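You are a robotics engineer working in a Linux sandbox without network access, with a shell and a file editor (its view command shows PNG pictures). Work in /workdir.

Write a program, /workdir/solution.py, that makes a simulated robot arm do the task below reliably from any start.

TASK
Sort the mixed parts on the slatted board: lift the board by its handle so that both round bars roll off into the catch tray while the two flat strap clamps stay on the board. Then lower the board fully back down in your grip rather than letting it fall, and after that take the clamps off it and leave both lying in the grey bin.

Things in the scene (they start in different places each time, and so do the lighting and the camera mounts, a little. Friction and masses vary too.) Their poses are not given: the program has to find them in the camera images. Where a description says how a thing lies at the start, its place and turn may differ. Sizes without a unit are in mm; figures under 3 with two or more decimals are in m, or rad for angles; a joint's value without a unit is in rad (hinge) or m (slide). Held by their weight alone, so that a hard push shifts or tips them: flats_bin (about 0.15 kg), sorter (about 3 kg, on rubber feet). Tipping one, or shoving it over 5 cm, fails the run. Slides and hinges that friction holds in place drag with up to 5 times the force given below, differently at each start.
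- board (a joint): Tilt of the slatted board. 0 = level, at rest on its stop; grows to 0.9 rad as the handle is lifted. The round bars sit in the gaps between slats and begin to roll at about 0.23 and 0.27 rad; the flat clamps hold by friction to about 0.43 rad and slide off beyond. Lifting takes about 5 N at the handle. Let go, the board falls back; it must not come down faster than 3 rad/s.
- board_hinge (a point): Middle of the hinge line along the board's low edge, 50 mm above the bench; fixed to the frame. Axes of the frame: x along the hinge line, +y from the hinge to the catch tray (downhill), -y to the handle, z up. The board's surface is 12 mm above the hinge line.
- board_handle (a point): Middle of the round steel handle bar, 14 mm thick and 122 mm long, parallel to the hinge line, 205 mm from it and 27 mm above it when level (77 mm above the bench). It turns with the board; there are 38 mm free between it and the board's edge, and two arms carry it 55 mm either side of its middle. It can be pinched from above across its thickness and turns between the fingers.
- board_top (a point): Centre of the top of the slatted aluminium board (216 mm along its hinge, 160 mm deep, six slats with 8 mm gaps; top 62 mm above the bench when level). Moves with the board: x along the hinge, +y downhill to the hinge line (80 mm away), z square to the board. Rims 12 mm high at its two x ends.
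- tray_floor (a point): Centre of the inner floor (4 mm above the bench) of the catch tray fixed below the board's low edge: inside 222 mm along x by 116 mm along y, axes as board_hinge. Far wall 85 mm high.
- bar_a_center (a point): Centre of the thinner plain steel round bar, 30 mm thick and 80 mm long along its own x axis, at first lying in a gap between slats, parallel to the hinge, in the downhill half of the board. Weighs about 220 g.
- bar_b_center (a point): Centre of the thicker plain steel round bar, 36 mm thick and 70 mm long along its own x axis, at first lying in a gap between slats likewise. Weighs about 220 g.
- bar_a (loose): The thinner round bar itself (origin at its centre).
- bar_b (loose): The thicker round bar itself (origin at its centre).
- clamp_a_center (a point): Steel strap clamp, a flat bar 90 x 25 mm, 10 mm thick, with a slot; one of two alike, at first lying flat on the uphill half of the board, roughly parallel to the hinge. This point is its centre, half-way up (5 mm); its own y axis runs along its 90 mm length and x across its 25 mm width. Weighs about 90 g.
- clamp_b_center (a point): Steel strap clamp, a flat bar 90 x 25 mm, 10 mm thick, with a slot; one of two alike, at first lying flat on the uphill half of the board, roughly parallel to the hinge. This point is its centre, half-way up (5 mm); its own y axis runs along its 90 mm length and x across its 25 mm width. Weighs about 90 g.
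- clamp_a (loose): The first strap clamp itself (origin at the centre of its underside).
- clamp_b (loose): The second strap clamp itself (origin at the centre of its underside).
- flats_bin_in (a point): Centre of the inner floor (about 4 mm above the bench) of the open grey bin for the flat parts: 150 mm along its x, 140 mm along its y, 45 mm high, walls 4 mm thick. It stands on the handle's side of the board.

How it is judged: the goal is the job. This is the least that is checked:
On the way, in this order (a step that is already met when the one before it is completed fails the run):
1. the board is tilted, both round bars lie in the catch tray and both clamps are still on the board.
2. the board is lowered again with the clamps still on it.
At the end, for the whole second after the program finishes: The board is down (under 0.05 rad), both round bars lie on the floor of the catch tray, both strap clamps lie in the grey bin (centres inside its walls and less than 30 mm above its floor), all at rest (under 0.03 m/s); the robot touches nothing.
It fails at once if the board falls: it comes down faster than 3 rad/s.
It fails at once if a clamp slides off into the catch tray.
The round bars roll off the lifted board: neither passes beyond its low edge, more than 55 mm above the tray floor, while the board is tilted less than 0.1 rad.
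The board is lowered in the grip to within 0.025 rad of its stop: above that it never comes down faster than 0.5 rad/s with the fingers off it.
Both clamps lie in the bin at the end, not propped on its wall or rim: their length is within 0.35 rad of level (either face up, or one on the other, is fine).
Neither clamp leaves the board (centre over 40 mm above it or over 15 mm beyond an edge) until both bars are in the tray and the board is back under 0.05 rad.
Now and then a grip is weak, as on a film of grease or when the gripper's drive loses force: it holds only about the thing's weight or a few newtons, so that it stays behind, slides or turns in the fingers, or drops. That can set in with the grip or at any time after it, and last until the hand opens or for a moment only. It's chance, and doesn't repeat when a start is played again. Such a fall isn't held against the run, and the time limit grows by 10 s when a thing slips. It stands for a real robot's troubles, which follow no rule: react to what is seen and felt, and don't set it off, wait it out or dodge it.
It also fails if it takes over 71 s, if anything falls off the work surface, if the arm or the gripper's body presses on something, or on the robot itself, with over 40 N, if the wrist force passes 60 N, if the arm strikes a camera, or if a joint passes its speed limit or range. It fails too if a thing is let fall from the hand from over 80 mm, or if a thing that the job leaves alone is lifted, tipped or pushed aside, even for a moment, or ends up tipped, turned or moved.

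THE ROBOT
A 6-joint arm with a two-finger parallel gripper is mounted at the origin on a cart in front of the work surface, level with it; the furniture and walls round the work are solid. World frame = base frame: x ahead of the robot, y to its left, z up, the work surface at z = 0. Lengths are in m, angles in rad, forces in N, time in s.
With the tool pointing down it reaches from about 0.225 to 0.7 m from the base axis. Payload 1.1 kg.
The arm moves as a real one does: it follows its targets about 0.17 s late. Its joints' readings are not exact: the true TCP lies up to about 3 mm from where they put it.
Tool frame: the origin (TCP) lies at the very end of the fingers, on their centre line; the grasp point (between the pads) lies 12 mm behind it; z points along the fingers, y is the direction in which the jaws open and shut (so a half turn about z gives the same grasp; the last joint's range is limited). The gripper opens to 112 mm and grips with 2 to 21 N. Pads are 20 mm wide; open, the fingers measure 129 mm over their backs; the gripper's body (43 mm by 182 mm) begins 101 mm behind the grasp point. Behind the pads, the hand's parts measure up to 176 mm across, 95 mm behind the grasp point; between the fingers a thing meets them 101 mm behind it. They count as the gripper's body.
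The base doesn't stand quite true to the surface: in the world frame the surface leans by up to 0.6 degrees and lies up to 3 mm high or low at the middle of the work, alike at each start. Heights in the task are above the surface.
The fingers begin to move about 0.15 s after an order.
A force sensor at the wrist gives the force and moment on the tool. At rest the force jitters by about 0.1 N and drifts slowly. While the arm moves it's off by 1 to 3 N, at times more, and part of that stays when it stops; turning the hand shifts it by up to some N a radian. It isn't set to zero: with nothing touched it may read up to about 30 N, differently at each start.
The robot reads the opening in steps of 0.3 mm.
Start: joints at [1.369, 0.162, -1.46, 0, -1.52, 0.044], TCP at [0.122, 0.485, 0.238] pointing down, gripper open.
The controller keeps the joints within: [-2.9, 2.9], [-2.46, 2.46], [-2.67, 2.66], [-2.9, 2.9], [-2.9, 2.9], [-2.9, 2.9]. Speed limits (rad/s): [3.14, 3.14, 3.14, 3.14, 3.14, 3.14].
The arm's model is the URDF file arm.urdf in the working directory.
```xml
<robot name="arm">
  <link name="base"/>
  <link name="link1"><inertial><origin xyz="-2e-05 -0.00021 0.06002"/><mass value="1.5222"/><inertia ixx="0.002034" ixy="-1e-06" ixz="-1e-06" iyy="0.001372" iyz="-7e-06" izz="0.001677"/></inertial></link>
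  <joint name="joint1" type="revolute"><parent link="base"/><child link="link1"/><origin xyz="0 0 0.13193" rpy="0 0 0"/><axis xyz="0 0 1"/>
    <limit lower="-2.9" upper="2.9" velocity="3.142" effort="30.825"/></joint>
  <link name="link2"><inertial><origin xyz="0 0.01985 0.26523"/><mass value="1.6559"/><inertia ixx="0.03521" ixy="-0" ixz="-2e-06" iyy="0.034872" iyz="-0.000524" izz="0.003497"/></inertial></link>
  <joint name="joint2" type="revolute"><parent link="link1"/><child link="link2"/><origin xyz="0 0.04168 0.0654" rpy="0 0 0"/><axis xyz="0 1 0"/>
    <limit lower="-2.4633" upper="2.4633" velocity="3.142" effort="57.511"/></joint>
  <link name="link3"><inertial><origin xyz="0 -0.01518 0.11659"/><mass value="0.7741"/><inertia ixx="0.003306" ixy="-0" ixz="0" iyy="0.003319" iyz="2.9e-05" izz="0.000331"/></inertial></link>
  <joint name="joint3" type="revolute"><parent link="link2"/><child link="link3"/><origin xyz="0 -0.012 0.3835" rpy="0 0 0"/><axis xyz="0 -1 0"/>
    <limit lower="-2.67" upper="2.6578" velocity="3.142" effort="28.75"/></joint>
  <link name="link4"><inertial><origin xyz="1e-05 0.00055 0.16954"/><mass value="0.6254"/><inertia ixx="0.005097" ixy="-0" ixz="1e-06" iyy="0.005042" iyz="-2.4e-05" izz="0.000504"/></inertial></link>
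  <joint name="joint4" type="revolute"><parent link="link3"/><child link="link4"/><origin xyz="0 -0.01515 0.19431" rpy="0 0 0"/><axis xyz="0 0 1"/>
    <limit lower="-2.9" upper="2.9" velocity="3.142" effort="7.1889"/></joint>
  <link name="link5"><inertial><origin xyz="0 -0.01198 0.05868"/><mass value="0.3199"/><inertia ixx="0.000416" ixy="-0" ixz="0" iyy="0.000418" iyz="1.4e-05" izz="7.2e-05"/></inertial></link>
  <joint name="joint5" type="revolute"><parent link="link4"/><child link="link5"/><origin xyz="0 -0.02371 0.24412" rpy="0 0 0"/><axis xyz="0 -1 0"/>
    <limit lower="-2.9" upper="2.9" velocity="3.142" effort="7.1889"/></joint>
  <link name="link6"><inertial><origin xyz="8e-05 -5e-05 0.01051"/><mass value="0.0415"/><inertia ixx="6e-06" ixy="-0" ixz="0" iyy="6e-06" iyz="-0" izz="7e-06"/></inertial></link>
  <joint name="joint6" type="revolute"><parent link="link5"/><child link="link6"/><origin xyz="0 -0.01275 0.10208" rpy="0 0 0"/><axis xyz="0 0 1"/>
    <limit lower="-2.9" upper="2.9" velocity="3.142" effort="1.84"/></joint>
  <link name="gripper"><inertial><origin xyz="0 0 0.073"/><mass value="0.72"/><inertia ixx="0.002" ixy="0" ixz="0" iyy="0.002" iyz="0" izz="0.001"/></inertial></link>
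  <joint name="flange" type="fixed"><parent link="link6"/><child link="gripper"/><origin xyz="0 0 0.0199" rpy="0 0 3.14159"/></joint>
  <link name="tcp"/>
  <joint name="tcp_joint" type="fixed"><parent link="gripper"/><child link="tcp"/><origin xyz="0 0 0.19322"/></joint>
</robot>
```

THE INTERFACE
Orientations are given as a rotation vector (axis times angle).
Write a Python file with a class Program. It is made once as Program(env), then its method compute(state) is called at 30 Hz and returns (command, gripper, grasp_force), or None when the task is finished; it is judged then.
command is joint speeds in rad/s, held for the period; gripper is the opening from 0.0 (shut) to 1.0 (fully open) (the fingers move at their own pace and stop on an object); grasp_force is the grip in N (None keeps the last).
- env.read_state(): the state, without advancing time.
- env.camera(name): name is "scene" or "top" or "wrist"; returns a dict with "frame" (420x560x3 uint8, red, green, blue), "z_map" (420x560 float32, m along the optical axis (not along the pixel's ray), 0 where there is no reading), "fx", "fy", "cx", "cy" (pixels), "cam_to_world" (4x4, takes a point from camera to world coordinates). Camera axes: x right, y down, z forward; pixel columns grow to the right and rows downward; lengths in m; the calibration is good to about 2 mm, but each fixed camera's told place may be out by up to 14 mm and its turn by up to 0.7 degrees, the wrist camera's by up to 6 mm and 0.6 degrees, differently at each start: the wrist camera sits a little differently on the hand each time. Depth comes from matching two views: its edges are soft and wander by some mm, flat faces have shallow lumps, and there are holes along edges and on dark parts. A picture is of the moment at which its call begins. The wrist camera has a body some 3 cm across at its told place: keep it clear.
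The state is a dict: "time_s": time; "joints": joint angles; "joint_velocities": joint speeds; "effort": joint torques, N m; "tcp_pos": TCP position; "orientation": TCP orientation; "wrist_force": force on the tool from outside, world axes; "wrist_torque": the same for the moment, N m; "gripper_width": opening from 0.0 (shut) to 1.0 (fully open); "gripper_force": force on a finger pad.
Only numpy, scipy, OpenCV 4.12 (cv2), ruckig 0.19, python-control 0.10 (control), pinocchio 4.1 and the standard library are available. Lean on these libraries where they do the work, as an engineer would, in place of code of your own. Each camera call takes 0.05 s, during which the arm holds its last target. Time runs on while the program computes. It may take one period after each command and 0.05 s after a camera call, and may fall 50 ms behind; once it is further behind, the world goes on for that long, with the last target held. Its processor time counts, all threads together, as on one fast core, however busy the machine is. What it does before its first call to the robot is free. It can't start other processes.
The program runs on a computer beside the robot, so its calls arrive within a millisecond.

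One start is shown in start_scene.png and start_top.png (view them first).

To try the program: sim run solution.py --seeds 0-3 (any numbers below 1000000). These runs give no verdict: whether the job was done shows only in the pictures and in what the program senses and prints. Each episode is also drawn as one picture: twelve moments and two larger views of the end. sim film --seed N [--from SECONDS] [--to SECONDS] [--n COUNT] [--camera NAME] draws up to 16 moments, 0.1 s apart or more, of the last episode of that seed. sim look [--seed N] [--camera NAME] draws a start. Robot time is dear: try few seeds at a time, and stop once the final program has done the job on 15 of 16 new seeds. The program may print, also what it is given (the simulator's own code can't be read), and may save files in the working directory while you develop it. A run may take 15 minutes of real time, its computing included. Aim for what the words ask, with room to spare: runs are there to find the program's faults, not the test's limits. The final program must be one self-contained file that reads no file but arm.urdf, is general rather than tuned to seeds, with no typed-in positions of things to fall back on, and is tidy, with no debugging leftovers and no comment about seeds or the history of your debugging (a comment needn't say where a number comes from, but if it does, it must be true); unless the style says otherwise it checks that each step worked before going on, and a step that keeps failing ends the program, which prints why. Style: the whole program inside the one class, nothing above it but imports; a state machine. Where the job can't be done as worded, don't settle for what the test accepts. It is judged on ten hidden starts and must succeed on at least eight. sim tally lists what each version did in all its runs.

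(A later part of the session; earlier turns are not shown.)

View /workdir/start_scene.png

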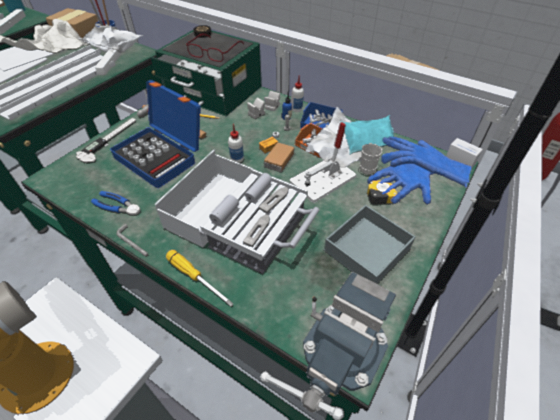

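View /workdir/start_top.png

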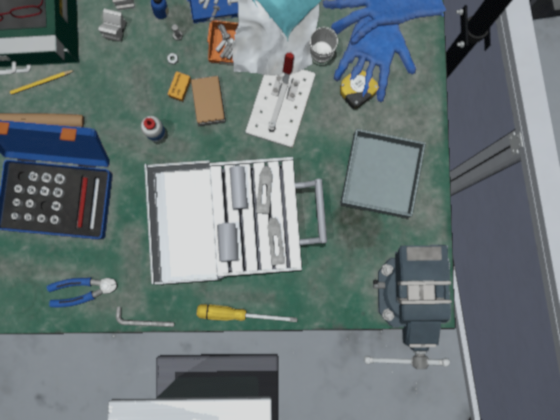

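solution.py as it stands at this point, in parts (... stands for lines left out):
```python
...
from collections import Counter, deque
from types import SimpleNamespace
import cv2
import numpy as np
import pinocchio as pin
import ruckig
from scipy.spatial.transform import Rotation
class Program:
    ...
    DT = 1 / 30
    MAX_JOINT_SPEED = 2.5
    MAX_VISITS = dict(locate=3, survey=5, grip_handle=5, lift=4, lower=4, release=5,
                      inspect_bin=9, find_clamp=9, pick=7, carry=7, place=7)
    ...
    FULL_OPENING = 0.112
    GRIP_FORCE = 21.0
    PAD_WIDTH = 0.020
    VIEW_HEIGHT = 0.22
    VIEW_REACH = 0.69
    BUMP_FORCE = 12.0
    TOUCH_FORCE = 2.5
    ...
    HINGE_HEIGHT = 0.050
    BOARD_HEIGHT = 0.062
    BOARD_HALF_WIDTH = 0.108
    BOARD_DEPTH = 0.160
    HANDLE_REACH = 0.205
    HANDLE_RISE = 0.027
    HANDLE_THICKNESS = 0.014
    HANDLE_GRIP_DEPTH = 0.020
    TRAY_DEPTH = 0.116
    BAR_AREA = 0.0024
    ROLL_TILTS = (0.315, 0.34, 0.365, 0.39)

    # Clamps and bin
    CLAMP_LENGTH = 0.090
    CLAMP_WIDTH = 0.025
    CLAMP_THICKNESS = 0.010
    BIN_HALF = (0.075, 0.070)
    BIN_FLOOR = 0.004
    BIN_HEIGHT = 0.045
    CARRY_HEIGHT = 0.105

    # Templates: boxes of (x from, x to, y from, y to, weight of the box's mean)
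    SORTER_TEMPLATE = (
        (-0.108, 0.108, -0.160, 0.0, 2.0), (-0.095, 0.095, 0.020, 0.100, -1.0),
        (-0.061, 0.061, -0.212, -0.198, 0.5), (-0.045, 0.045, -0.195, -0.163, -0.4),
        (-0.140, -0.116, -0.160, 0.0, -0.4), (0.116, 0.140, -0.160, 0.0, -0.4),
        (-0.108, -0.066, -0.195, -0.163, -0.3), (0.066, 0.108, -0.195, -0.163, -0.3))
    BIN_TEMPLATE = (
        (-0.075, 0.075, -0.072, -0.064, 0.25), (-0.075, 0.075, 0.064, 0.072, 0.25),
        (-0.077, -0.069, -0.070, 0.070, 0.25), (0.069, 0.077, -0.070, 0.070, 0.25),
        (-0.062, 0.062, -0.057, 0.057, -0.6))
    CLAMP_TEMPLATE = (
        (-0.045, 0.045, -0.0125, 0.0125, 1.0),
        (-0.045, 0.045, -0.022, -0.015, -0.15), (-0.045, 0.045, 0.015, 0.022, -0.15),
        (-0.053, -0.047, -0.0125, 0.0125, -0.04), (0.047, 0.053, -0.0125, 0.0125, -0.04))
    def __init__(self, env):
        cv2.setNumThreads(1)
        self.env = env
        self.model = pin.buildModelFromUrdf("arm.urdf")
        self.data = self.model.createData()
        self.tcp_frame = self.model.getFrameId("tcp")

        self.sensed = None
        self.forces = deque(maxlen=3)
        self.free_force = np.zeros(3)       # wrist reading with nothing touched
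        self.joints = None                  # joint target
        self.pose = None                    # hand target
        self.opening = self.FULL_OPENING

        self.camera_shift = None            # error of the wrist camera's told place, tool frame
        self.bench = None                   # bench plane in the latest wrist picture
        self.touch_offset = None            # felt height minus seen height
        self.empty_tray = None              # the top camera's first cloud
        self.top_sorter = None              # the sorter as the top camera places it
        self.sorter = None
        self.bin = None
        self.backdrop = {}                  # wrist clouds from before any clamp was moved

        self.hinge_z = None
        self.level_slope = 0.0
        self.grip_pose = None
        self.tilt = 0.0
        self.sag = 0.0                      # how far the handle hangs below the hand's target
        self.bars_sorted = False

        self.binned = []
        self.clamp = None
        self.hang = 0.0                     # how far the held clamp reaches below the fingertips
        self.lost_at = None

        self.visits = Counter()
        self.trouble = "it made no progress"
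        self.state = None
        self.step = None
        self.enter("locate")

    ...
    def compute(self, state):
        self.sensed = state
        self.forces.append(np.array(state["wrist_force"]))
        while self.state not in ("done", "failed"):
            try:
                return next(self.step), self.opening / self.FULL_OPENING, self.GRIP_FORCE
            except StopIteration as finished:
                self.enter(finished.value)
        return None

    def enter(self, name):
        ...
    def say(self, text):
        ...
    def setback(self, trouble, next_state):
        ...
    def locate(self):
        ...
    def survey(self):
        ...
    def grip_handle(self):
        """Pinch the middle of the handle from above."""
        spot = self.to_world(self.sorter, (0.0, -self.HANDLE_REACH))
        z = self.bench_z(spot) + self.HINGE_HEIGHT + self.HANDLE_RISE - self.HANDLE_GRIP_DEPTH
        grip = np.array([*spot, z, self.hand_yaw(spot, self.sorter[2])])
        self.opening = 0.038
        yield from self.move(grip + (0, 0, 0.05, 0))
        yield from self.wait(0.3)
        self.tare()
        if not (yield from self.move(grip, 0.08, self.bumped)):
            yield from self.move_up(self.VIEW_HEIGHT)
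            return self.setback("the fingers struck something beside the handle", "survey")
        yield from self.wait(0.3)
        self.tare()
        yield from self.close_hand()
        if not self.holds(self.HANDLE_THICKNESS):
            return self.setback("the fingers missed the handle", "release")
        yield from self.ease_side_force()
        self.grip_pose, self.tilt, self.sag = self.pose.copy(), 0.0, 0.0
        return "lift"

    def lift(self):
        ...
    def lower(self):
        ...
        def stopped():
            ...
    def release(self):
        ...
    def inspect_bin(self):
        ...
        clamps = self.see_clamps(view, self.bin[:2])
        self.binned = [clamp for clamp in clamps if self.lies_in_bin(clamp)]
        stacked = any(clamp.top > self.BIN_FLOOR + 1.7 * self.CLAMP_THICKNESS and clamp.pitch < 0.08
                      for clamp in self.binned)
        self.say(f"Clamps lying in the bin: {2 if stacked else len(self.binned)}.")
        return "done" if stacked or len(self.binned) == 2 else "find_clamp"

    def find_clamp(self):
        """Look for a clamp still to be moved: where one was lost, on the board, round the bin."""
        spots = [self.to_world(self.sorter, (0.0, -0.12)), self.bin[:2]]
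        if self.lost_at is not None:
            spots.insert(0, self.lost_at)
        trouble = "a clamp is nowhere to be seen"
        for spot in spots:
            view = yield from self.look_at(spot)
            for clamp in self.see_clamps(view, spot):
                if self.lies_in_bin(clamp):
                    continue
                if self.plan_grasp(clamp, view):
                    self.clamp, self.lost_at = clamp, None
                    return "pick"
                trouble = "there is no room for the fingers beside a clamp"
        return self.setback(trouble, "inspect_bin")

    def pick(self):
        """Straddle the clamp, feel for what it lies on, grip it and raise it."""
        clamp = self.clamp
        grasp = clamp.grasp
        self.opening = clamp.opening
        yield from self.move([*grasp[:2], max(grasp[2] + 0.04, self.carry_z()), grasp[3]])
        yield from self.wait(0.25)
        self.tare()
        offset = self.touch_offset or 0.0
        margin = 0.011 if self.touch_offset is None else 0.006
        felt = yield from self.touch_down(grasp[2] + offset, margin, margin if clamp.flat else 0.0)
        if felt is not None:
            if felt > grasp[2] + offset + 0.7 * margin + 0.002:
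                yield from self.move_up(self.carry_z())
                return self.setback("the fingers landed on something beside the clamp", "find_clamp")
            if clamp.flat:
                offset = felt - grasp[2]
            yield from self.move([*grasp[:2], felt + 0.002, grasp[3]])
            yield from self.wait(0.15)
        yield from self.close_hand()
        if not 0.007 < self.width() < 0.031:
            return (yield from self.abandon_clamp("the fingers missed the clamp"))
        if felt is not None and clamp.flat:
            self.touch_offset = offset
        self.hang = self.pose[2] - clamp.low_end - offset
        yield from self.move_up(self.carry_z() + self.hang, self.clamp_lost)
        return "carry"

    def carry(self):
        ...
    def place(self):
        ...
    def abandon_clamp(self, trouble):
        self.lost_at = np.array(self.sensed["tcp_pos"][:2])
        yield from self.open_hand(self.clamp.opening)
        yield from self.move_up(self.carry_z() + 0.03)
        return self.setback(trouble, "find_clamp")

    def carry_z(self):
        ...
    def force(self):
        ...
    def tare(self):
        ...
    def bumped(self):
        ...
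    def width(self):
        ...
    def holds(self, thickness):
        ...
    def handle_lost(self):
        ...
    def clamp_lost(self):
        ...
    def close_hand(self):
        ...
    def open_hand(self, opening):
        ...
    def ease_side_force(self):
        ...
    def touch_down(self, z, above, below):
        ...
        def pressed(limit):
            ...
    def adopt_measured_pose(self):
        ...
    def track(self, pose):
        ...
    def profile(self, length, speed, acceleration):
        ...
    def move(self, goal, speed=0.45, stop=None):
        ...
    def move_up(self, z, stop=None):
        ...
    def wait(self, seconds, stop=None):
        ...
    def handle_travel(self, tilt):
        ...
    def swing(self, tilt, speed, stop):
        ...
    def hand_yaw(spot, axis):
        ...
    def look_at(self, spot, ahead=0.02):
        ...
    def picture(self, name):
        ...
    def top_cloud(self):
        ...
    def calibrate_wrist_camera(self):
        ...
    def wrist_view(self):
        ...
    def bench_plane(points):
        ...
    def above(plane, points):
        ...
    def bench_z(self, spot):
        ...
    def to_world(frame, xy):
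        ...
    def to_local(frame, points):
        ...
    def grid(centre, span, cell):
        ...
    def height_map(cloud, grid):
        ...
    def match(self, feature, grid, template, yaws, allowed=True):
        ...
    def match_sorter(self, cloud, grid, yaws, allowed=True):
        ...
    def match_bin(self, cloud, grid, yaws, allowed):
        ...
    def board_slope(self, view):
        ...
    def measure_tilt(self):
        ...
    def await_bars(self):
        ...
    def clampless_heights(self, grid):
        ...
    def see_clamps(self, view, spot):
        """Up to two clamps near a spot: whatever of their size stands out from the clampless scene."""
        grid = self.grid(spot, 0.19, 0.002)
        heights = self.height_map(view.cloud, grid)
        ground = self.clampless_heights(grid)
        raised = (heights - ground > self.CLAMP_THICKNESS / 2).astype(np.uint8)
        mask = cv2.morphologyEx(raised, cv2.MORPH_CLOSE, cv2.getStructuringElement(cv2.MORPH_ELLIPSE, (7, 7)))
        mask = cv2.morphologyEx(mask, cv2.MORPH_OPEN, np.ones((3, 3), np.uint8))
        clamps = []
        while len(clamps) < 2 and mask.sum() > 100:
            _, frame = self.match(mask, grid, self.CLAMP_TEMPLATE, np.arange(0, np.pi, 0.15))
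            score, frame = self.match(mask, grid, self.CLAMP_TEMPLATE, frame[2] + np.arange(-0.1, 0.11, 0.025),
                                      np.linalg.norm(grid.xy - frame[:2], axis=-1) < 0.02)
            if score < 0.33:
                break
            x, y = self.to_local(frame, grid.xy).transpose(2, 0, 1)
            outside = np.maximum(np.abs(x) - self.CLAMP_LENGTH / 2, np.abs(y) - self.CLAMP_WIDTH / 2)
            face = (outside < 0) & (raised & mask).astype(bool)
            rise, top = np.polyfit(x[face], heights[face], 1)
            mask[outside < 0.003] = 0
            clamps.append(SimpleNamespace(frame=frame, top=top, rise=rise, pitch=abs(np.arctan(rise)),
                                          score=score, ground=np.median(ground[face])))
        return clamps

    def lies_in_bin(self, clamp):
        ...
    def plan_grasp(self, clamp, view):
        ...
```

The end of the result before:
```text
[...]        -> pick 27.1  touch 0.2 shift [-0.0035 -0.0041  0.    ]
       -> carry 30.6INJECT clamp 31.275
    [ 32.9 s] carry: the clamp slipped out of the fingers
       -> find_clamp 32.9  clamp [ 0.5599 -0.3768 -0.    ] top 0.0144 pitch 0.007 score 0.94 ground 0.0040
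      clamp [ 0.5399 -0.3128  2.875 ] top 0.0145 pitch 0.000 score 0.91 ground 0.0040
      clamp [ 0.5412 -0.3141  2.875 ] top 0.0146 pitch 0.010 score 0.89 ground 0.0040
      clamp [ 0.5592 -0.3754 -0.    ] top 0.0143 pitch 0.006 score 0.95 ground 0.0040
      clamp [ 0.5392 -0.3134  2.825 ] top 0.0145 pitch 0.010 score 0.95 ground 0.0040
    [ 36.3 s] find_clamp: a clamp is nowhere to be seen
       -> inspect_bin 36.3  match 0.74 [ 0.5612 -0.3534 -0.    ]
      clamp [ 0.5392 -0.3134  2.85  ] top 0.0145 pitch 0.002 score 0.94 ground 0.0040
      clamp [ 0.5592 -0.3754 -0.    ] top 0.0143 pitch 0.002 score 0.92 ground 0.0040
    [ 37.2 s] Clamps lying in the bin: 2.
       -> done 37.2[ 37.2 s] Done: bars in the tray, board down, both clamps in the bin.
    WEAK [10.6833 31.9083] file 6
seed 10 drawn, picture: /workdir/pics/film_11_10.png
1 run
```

```bash
cd /workdir; cat > dev/rep.py <<'E'
import sys;sys.path.insert(0,'.');sys.path.insert(0,'dev')
import pickle,numpy as np,cv2
from solution import Program
np.set_printoptions(precision=4,suppress=True)
L,S=pickle.load(open(f'dev/r/{sys.argv[1]}.pkl','rb'))
class Env:
    def camera(s,n): return s.c
e=Env();p=Program(e);out=[];p.say=lambda t:None
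m=p.match
def mm(f,g,t,*a):
    if t is p.CLAMP_TEMPLATE and not a[1:] and p.first is None:p.first=f.copy()
    return m(f,g,t,*a)
p.match=mm
for i,(n,state,st,c) in enumerate(S):
    e.c=c;p.sensed=st;p.first=None
    if state=='locate': list(p.locate())
    if state=='survey': list(p.survey())
    if state=='inspect_bin': list(p.inspect_bin())
    if state=='find_clamp':
        spot=st['tcp_pos'][:2]+(0.02,0);g=p.look_at(spot)
        try:
            while 1: next(g)
        except StopIteration as x: v=x.value
        cl=p.see_clamps(v,spot);print(st['time_s'])
        for k in cl: print('  ',p.plan_grasp(k,v),k.frame,'top %.4f pitch %.2f score %.2f ground %.3f'%(k.top,k.pitch,k.score,k.ground),k.flat,getattr(k,'grasp',None),getattr(k,'opening',None))
        g=p.grid(spot,.19,.002);col=lambda h:cv2.applyColorMap((((h+.01)/.11).clip(0,1)*255).astype('u1'),cv2.COLORMAP_TURBO)
        mk=np.dstack([(p.first if p.first is not None else np.zeros((191,191),'u1'))*255]*3)
        out.append(np.hstack([c['frame'][...,::-1]]+[cv2.resize(x[::-1,::-1],(420,420),interpolation=0) for x in (col(p.height_map(v.cloud,g)),col(p.clampless_heights(g)),mk)]))
cv2.imwrite('m.png',np.vstack(out[:4]))
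E
python3 dev/rep.py 5
```

View /workdir/m.png

```text
28.525
   True [ 0.4323 -0.106  -0.    ] top 0.0730 pitch 0.00 score 0.88 ground 0.062 True [ 0.4323 -0.106   0.0656  0.    ] 0.042
   True [ 0.5363 -0.116   0.075 ] top 0.0732 pitch 0.00 score 0.88 ground 0.062 True [ 0.5363 -0.116   0.065   0.075 ] 0.042
35.7833
   True [ 0.4543 -0.1625 -0.    ] top 0.0736 pitch 0.00 score 0.38 ground 0.062 True [ 0.4543 -0.1625  0.0657  0.    ] 0.042
46.675
   True [ 0.5359 -0.1147  0.075 ] top 0.0732 pitch 0.00 score 0.89 ground 0.062 True [ 0.5359 -0.1147  0.065   0.075 ] 0.042
```

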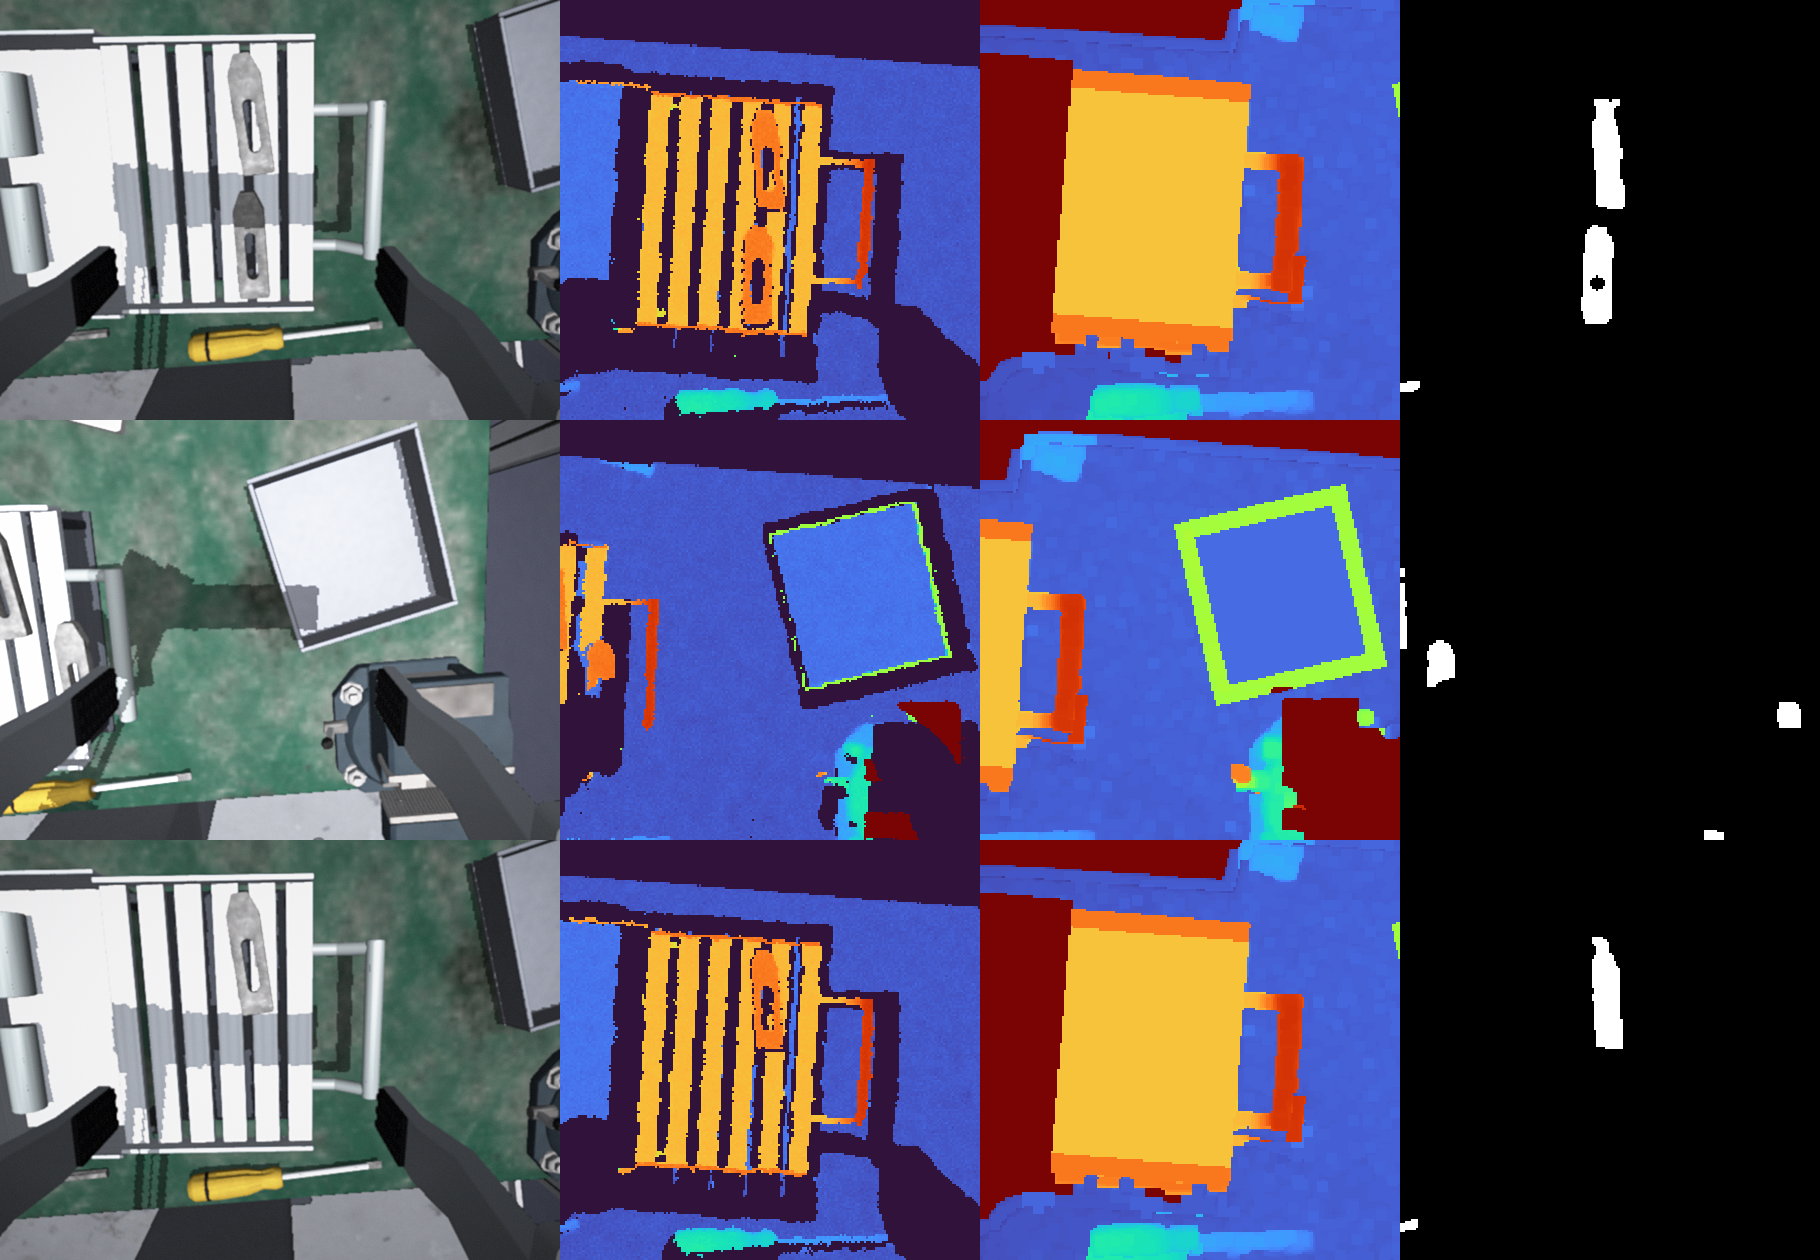

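```bash
cd /workdir; python3 - <<'E'
s=open('solution.py').read()
def rep(a,b):
    global s
    assert s.count(a)==1,(a,s.count(a))
    s=s.replace(a,b)
a=s.index("    def find_clamp(self)");b=s.index("    def pick(self)")
s=s[:a]+'''    def find_clamp(self):
        """Look for a clamp still to be moved: where one was lost, on the board, round the bin."""
        spots = [self.to_world(self.sorter, (0.0, -0.12)), self.bin[:2]]
        if self.lost_at is not None:
            spots.insert(0, self.lost_at)
        self.lost_at = None
        trouble = "a clamp is nowhere to be seen"
        for spot in spots:
            view = yield from self.look_at(spot)
            clamps = self.see_clamps(view, spot)
            loose = [clamp for clamp in clamps if not self.lies_in_bin(clamp)]
            if len(clamps) - len(loose) > len(self.binned):
                return "inspect_bin"
            if loose and loose[0].score < self.WHOLE_CLAMP_SCORE:
                spot = loose[0].frame[:2]
                view = yield from self.look_at(spot)
                loose = [clamp for clamp in self.see_clamps(view, spot) if not self.lies_in_bin(clamp)]
            for clamp in loose:
                if self.plan_grasp(clamp, view):
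                    self.clamp = clamp
                    return "pick"
                trouble = "there is no room for the fingers beside a clamp"
        return self.setback(trouble, "inspect_bin")

'''+s[b:]
rep("""    CLAMP_THICKNESS = 0.010
""","""    CLAMP_THICKNESS = 0.010
    WHOLE_CLAMP_SCORE = 0.7
""")
rep("""        self.forces.append(np.array(state["wrist_force"]))
""","""        self.forces.append(np.array(state["wrist_force"]))
        if state["gripper_force"] > 0.5 and self.width() > 0.007:
            self.last_felt_at = np.array(state["tcp_pos"][:2])
""")
rep("""        self.lost_at = None

        self.visits""","""        self.last_felt_at = None            # where the pads last had something between them
        self.lost_at = None

        self.visits""")
rep("""        self.lost_at = np.array(self.sensed["tcp_pos"][:2])
""","""        self.lost_at = self.last_felt_at
""")
rep("""        yield from self.close_hand()
        if not 0.007""","""        self.last_felt_at = grasp[:2]
        yield from self.close_hand()
        if not 0.007""")
rep("raised = (heights - ground > self.CLAMP_THICKNESS / 2).astype(np.uint8)","raised = ((heights - ground > self.CLAMP_THICKNESS / 2) & (heights < self.CARRY_HEIGHT)).astype(np.uint8)")
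open('solution.py','w').write(s)
E
mk(){ (cat dev/wrap.py; echo "$2"; cat dev/fault.txt) > dev/$1.py; }
mk fa "HS='lift';HT=0.29;HD=0.5;HW=0.3;N=1;Y=-0.15"
mk fb "HS='lower';HT=0.28;HD=0.5;HW=0.3;N=2;Y=-0.2"
sim run dev/fa.py --seeds 12-13; sim run dev/fb.py --seeds 12-13
```

```text
seed 12: stopped at 71.00 s: out of time (71.0 s, 2.73 s of it while the program computed)
  peaks (forces smoothed over 0.04 s; joint_speed as a share of its limit): {'wrist_N': 7.85, 'joint_speed': 0.5}
  printed:
      match 4.84 [ 0.495   0.01   -0.0616]
      match 0.72 [ 0.5402 -0.3904  0.28  ]
       -> survey 0.1  match 3.48 [ 0.497  -0.002  -0.0716]
       -> grip_handle 2.9   -> lift 5.7  tilt 0.180/0.159 sag 4.1INJECT handle 8.4917
    [  9.0 s] lift: the handle slipped out of the fingers
       -> release 9.0   -> survey 9.7  match 3.39 [ 0.4991 -0.0022 -0.0816]
       -> grip_handle 10.6   -> lift 13.3  tilt 0.180/0.156 sag 4.6  tilt 0.315/0.327 sag 2.4[ 17.4 s] Both bars are in the tray; tilt 0.327 rad.
       -> lower 17.4  tilt 0.327/0.328 sag 2.3  tilt 0.090/0.101 sag 0.1  tilt -0.021/0.002 sag -4.6[ 21.3 s] The board is down; tilt 0.002 rad.
       -> release 21.3   -> inspect_bin 22.4  match 0.86 [ 0.5402 -0.3984  0.23  ]
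    [ 23.6 s] Clamps lying in the bin: 0.
       -> find_clamp 23.6  clamp [ 0.4315 -0.1062 -0.    ] top 0.0731 pitch 0.000 score 0.94 ground 0.0620
      clamp [ 0.5355 -0.1142  0.075 ] top 0.0733 pitch 0.002 score 0.89 ground 0.0620
       -> pick 25.0  touch -2.8 shift [ 0.0017 -0.0009  0.    ]
       -> carry 29.2INJECT clamp 29.6917
    [ 31.6 s] carry: the clamp slipped out of the fingers
       -> find_clamp 31.6  clamp [ 0.5359 -0.1145  0.075 ] top 0.0735 pitch 0.000 score 0.90 ground 0.0620
       -> pick 32.8  touch 0.1 shift [ 0.0017 -0.0009  0.    ]
       -> carry 36.5   -> place 38.1  touch -2.1 shift [ 0.0017 -0.0009  0.    ]
       -> inspect_bin 41.2  match 0.82 [ 0.5402 -0.3984  0.23  ]
      clamp [ 0.5462 -0.4204  0.225 ] top 0.0144 pitch 0.000 score 0.91 ground 0.0040
    [ 42.3 s] Clamps lying in the bin: 1.
       -> find_clamp 42.3  clamp [ 0.4795 -0.2582  2.325 ] top 0.0249 pitch 0.003 score 0.34 ground 0.0022
      clamp [ 0.5475 -0.4202  0.225 ] top 0.0145 pitch 0.002 score 0.95 ground 0.0040
      clamp [ 0.5462 -0.4204  0.2   ] top 0.0144 pitch 0.007 score 0.90 ground 0.0040
    [ 46.1 s] find_clamp: a clamp is nowhere to be seen
       -> inspect_bin 46.1  match 0.81 [ 0.5402 -0.3984  0.23  ]
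      clamp [ 0.5462 -0.4204  0.225 ] top 0.0145 pitch 0.003 score 0.93 ground 0.0040
    [ 47.0 s] Clamps lying in the bin: 1.
       -> find_clamp 47.0  clamp [ 0.4815 -0.2582  2.3   ] top 0.0249 pitch 0.009 score 0.34 ground 0.0022
      clamp [ 0.5475 -0.4202  0.2   ] top 0.0146 pitch 0.001 score 0.96 ground 0.0040
      clamp [ 0.5462 -0.4204  0.2   ] top 0.0145 pitch 0.010 score 0.90 ground 0.0040
    [ 51.0 s] find_clamp: a clamp is nowhere to be seen
       -> inspect_bin 51.0  match 0.81 [ 0.5402 -0.3984  0.23  ]
      clamp [ 0.5462 -0.4204  0.2   ] top 0.0145 pitch 0.005 score 0.93 ground 0.0040
    [ 51.8 s] Clamps lying in the bin: 1.
       -> find_clamp 51.8  clamp [ 0.4815 -0.2582  2.3   ] top 0.0251 pitch 0.041 score 0.34 ground 0.0022
      clamp [ 0.5475 -0.4202  0.225 ] top 0.0146 pitch 0.001 score 0.96 ground 0.0040
      clamp [ 0.5462 -0.4204  0.175 ] top 0.0142 pitch 0.007 score 0.92 ground 0.0040
    [ 55.8 s] find_clamp: a clamp is nowhere to be seen
       -> inspect_bin 55.8  match 0.81 [ 0.5402 -0.3984  0.23  ]
      clamp [ 0.5462 -0.4204  0.225 ] top 0.0146 pitch 0.003 score 0.93 ground 0.0040
    [ 56.7 s] Clamps lying in the bin: 1.
       -> find_clamp 56.7  clamp [ 0.5462 -0.4204  0.2   ] top 0.0143 pitch 0.004 score 0.93 ground 0.0040
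    [ 59.6 s] find_clamp: a clamp is nowhere to be seen
       -> inspect_bin 59.6  match 0.79 [ 0.5402 -0.3984  0.23  ]
      clamp [ 0.5462 -0.4204  0.225 ] top 0.0144 pitch 0.004 score 0.93 ground 0.0040
    [ 60.4 s] Clamps lying in the bin: 1.
       -> find_clamp 60.4  clamp [ 0.4815 -0.2582  2.3   ] top 0.0250 pitch 0.018 score 0.35 ground 0.0022
      clamp [ 0.5475 -0.4202  0.2   ] top 0.0145 pitch 0.004 score 0.95 ground 0.0040
      clamp [ 0.5462 -0.4204  0.2   ] top 0.0144 pitch 0.003 score 0.91 ground 0.0040
    [ 64.3 s] find_clamp: a clamp is nowhere to be seen
       -> inspect_bin 64.3  match 0.82 [ 0.5402 -0.3984  0.23  ]
      clamp [ 0.5462 -0.4204  0.225 ] top 0.0144 pitch 0.004 score 0.93 ground 0.0040
    [ 65.1 s] Clamps lying in the bin: 1.
       -> find_clamp 65.1  clamp [ 0.4815 -0.2582  2.325 ] top 0.0248 pitch 0.012 score 0.34 ground 0.0022
      clamp [ 0.5475 -0.4202  0.225 ] top 0.0145 pitch 0.000 score 0.94 ground 0.0040
      clamp [ 0.5462 -0.4204  0.2   ] top 0.0144 pitch 0.008 score 0.93 ground 0.0040
    [ 69.0 s] find_clamp: a clamp is nowhere to be seen
       -> inspect_bin 69.0  match 0.81 [ 0.5402 -0.3984  0.23  ]
      clamp [ 0.5462 -0.4204  0.225 ] top 0.0145 pitch 0.004 score 0.92 ground 0.0040
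    [ 69.9 s] Clamps lying in the bin: 1.
       -> find_clamp 69.9
seed 13: stopped at 71.00 s: out of time (71.0 s, 1.71 s of it while the program computed)
  peaks (forces smoothed over 0.04 s; joint_speed as a share of its limit): {'wrist_N': 7.78, 'joint_speed': 0.52}
  printed:
      match 4.83 [ 0.51   -0.07   -0.0616]
      match 0.75 [ 0.5752 -0.4024  0.14  ]
       -> survey 0.1  match 3.47 [ 0.5    -0.084  -0.0716]
       -> grip_handle 3.0   -> lift 5.8  tilt 0.180/0.158 sag 4.4INJECT handle 8.5917
    [  9.1 s] lift: the handle slipped out of the fingers
       -> release 9.1   -> survey 9.8  match 3.54 [ 0.5003 -0.0823 -0.0716]
       -> grip_handle 10.7   -> lift 13.5  tilt 0.180/0.176 sag 0.9  tilt 0.315/0.310 sag 1.9[ 17.4 s] Both bars are in the tray; tilt 0.310 rad.
       -> lower 17.4  tilt 0.310/0.310 sag 1.7  tilt 0.090/0.094 sag 0.9  tilt -0.021/0.001 sag -3.6[ 21.2 s] The board is down; tilt 0.001 rad.
       -> release 21.2   -> inspect_bin 22.3  match 0.83 [ 0.5592 -0.4104  0.14  ]
    [ 23.4 s] Clamps lying in the bin: 0.
       -> find_clamp 23.4  clamp [ 0.5358 -0.1859  3.    ] top 0.0733 pitch 0.001 score 0.88 ground 0.0620
      clamp [ 0.4358 -0.1799 -0.05  ] top 0.0731 pitch 0.006 score 0.86 ground 0.0620
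       -> pick 24.7  touch -1.2 shift [-0.0002  0.0029  0.    ]
       -> carry 28.8INJECT clamp 29.2833
    [ 31.1 s] carry: the clamp slipped out of the fingers
       -> find_clamp 31.1  clamp [ 0.4357 -0.1806 -0.05  ] top 0.0731 pitch 0.005 score 0.91 ground 0.0620
      clamp [ 0.5537 -0.3246 -0.    ] top 0.0107 pitch 0.003 score 0.37 ground 0.0023
       -> pick 32.3  touch 1.6 shift [-0.0002  0.0029  0.    ]
       -> carry 35.9   -> place 37.5  touch -4.8 shift [-0.0002  0.0029  0.    ]
       -> inspect_bin 40.7  match 0.81 [ 0.5592 -0.4124  0.14  ]
      clamp [ 0.5612 -0.4344  0.125 ] top 0.0145 pitch 0.007 score 0.92 ground 0.0040
      clamp [ 0.5532 -0.3244  0.175 ] top 0.0106 pitch 0.007 score 0.48 ground 0.0022
    [ 41.7 s] Clamps lying in the bin: 1.
       -> find_clamp 41.7  clamp [ 0.5538 -0.3239  0.175 ] top 0.0107 pitch 0.005 score 0.46 ground 0.0023
      clamp [ 0.5638 -0.4339  0.15  ] top 0.0143 pitch 0.000 score 0.94 ground 0.0040
      clamp [ 0.5518 -0.3259 -0.    ] top 0.0105 pitch 0.007 score 0.46 ground 0.0023
       -> pick 44.4  touch -0.0 shift [-0.0002  0.0029  0.    ]
       -> carry 48.6   -> place 49.4  touch -2.6 shift [-0.0002  0.0029  0.    ]
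       -> inspect_bin 52.4  match 0.77 [ 0.5652 -0.4704  0.14  ]
      clamp [ 0.5652 -0.4924  0.1   ] top 0.0139 pitch 0.001 score 0.93 ground 0.0040
    [ 53.4 s] Clamps lying in the bin: 1.
       -> find_clamp 53.4  clamp [ 0.5652 -0.4924  0.1   ] top 0.0142 pitch 0.004 score 0.91 ground 0.0040
    [ 56.1 s] find_clamp: a clamp is nowhere to be seen
       -> inspect_bin 56.1  match 0.77 [ 0.5652 -0.4704  0.14  ]
      clamp [ 0.5632 -0.4924  0.1   ] top 0.0140 pitch 0.001 score 0.89 ground 0.0040
    [ 56.9 s] Clamps lying in the bin: 1.
       -> find_clamp 56.9  clamp [ 0.5652 -0.4924  0.1   ] top 0.0143 pitch 0.003 score 0.90 ground 0.0040
    [ 59.6 s] find_clamp: a clamp is nowhere to be seen
       -> inspect_bin 59.6  match 0.77 [ 0.5652 -0.4704  0.14  ]
      clamp [ 0.5632 -0.4924  0.1   ] top 0.0139 pitch 0.000 score 0.89 ground 0.0040
    [ 60.3 s] Clamps lying in the bin: 1.
       -> find_clamp 60.3  clamp [ 0.5652 -0.4924  0.125 ] top 0.0142 pitch 0.004 score 0.92 ground 0.0040
    [ 63.1 s] find_clamp: a clamp is nowhere to be seen
       -> inspect_bin 63.1  match 0.76 [ 0.5652 -0.4704  0.14  ]
      clamp [ 0.5632 -0.4924  0.1   ] top 0.0140 pitch 0.002 score 0.91 ground 0.0040
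    [ 63.8 s] Clamps lying in the bin: 1.
       -> find_clamp 63.8  clamp [ 0.5652 -0.4924  0.125 ] top 0.0144 pitch 0.000 score 0.91 ground 0.0040
    [ 66.6 s] find_clamp: a clamp is nowhere to be seen
       -> inspect_bin 66.6  match 0.78 [ 0.5652 -0.4704  0.14  ]
      clamp [ 0.5632 -0.4924  0.125 ] top 0.0141 pitch 0.001 score 0.92 ground 0.0040
    [ 67.3 s] Clamps lying in the bin: 1.
       -> find_clamp 67.3  clamp [ 0.5652 -0.4924  0.075 ] top 0.0143 pitch 0.003 score 0.91 ground 0.0040
    [ 70.0 s] find_clamp: a clamp is nowhere to be seen
       -> inspect_bin 70.0  match 0.76 [ 0.5652 -0.4704  0.14  ]
      clamp [ 0.5632 -0.4924  0.1   ] top 0.0141 pitch 0.003 score 0.92 ground 0.0040
    [ 70.8 s] Clamps lying in the bin: 1.
       -> find_clamp 70.8
seed 12 drawn, picture: /workdir/pics/film_13_12.png
seed 13 drawn, picture: /workdir/pics/film_13_13.png
2 run
seed 12: ran (43.67 s, 1.0 s of it while the program computed)
  peaks (forces smoothed over 0.04 s; joint_speed as a share of its limit): {'wrist_N': 8.38, 'joint_speed': 0.5}
  printed:
      match 4.84 [ 0.495   0.01   -0.0616]
      match 0.72 [ 0.5402 -0.3904  0.28  ]
       -> survey 0.1  match 3.48 [ 0.497  -0.002  -0.0716]
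       -> grip_handle 2.9   -> lift 5.8  tilt 0.180/0.157 sag 4.5  tilt 0.315/0.321 sag 3.3[  9.8 s] Both bars are in the tray; tilt 0.321 rad.
       -> lower 9.8  tilt 0.321/0.326 sag 2.3INJECT handle 10.3083
    [ 11.0 s] lower: the handle slipped out of the fingers
       -> release 11.0   -> inspect_bin 11.9  match 0.86 [ 0.5402 -0.3984  0.23  ]
    [ 13.1 s] Clamps lying in the bin: 0.
       -> find_clamp 13.1  clamp [ 0.4306 -0.1057 -0.    ] top 0.0730 pitch 0.003 score 0.93 ground 0.0620
      clamp [ 0.5366 -0.1157  0.075 ] top 0.0731 pitch 0.001 score 0.88 ground 0.0620
       -> pick 14.6  touch -2.9 shift [ 0.0018 -0.0009  0.    ]
       -> carry 18.9   -> place 20.6  touch 1.5 shift [ 0.0018 -0.0009  0.    ]
       -> inspect_bin 23.3  match 0.81 [ 0.5402 -0.3984  0.23  ]
      clamp [ 0.5482 -0.4204  0.25  ] top 0.0145 pitch 0.001 score 0.92 ground 0.0040
    [ 24.4 s] Clamps lying in the bin: 1.
       -> find_clamp 24.4  clamp [ 0.5366 -0.1157  0.05  ] top 0.0730 pitch 0.001 score 0.90 ground 0.0620
       -> pick 25.8  touch 0.1 shift [ 0.0018 -0.0009  0.    ]
       -> carry 29.4INJECT clamp 30.075
    [ 31.8 s] carry: the clamp slipped out of the fingers
       -> find_clamp 31.8  clamp [ 0.5506 -0.4197  0.225 ] top 0.0145 pitch 0.001 score 0.93 ground 0.0040
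      clamp [ 0.5446 -0.2977  0.4   ] top 0.0105 pitch 0.002 score 0.89 ground 0.0025
       -> pick 32.9  touch -2.4 shift [ 0.0018 -0.0009  0.    ]
       -> carry 37.5   -> place 38.3  touch 0.8 shift [ 0.0018 -0.0009  0.    ]
       -> inspect_bin 41.1  match 0.75 [ 0.5402 -0.3984  0.23  ]
      clamp [ 0.5482 -0.4184  0.25  ] top 0.0146 pitch 0.001 score 0.92 ground 0.0040
      clamp [ 0.5222 -0.3784  0.25  ] top 0.0145 pitch 0.002 score 0.90 ground 0.0040
    [ 42.1 s] Clamps lying in the bin: 2.
       -> done 42.1[ 42.1 s] Done: bars in the tray, board down, both clamps in the bin.
    WEAK [10.3417 30.875 ] file 7
seed 13: ran (41.83 s, 1.02 s of it while the program computed)
  peaks (forces smoothed over 0.04 s; joint_speed as a share of its limit): {'wrist_N': 7.98, 'joint_speed': 0.52}
  printed:
      match 4.83 [ 0.51   -0.07   -0.0616]
      match 0.75 [ 0.5752 -0.4024  0.14  ]
       -> survey 0.1  match 3.5 [ 0.5    -0.084  -0.0716]
       -> grip_handle 3.1   -> lift 6.0  tilt 0.180/0.160 sag 3.9  tilt 0.315/0.326 sag 1.8[ 10.0 s] Both bars are in the tray; tilt 0.326 rad.
       -> lower 10.0  tilt 0.326/0.327 sag 1.6INJECT handle 10.4417
    [ 11.2 s] lower: the handle slipped out of the fingers
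       -> release 11.2   -> inspect_bin 12.1  match 0.84 [ 0.5592 -0.4104  0.14  ]
    [ 13.2 s] Clamps lying in the bin: 0.
       -> find_clamp 13.2  clamp [ 0.4357 -0.18   -0.05  ] top 0.0731 pitch 0.005 score 0.89 ground 0.0620
      clamp [ 0.5357 -0.186   2.975 ] top 0.0731 pitch 0.007 score 0.81 ground 0.0620
       -> pick 14.5  touch -0.6 shift [-0.0002  0.0028  0.    ]
       -> carry 18.6   -> place 20.1  touch -4.9 shift [-0.0002  0.0028  0.    ]
       -> inspect_bin 23.4  match 0.8 [ 0.5592 -0.4104  0.14  ]
      clamp [ 0.5632 -0.4344  0.125 ] top 0.0145 pitch 0.004 score 0.91 ground 0.0040
    [ 24.4 s] Clamps lying in the bin: 1.
       -> find_clamp 24.4  clamp [ 0.5357 -0.186   3.    ] top 0.0731 pitch 0.006 score 0.87 ground 0.0620
       -> pick 25.7  touch -0.8 shift [-0.0002  0.0028  0.    ]
       -> carry 29.4[ 30.3 s] carry: the clamp slipped out of the fingers
       -> find_clamp 30.3  clamp [ 0.5339 -0.1853  3.    ] top 0.0731 pitch 0.000 score 0.89 ground 0.0620
       -> pick 31.3  touch 0.4 shift [-0.0002  0.0028  0.    ]
       -> carry 34.8   -> place 36.1  touch -4.2 shift [-0.0002  0.0028  0.    ]
       -> inspect_bin 39.2  match 0.76 [ 0.5592 -0.4104  0.14  ]
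      clamp [ 0.5572 -0.3884  0.15  ] top 0.0144 pitch 0.008 score 0.93 ground 0.0040
      clamp [ 0.5632 -0.4344  0.125 ] top 0.0145 pitch 0.000 score 0.92 ground 0.0040
    [ 40.3 s] Clamps lying in the bin: 2.
       -> done 40.3[ 40.3 s] Done: bars in the tray, board down, both clamps in the bin.
    WEAK [10.475  11.1417] file 8
seed 12 drawn, picture: /workdir/pics/film_15_12.png
seed 13 drawn, picture: /workdir/pics/film_15_13.png
2 run
```

View /workdir/pics/film_13_12.png

View /workdir/pics/film_13_13.png

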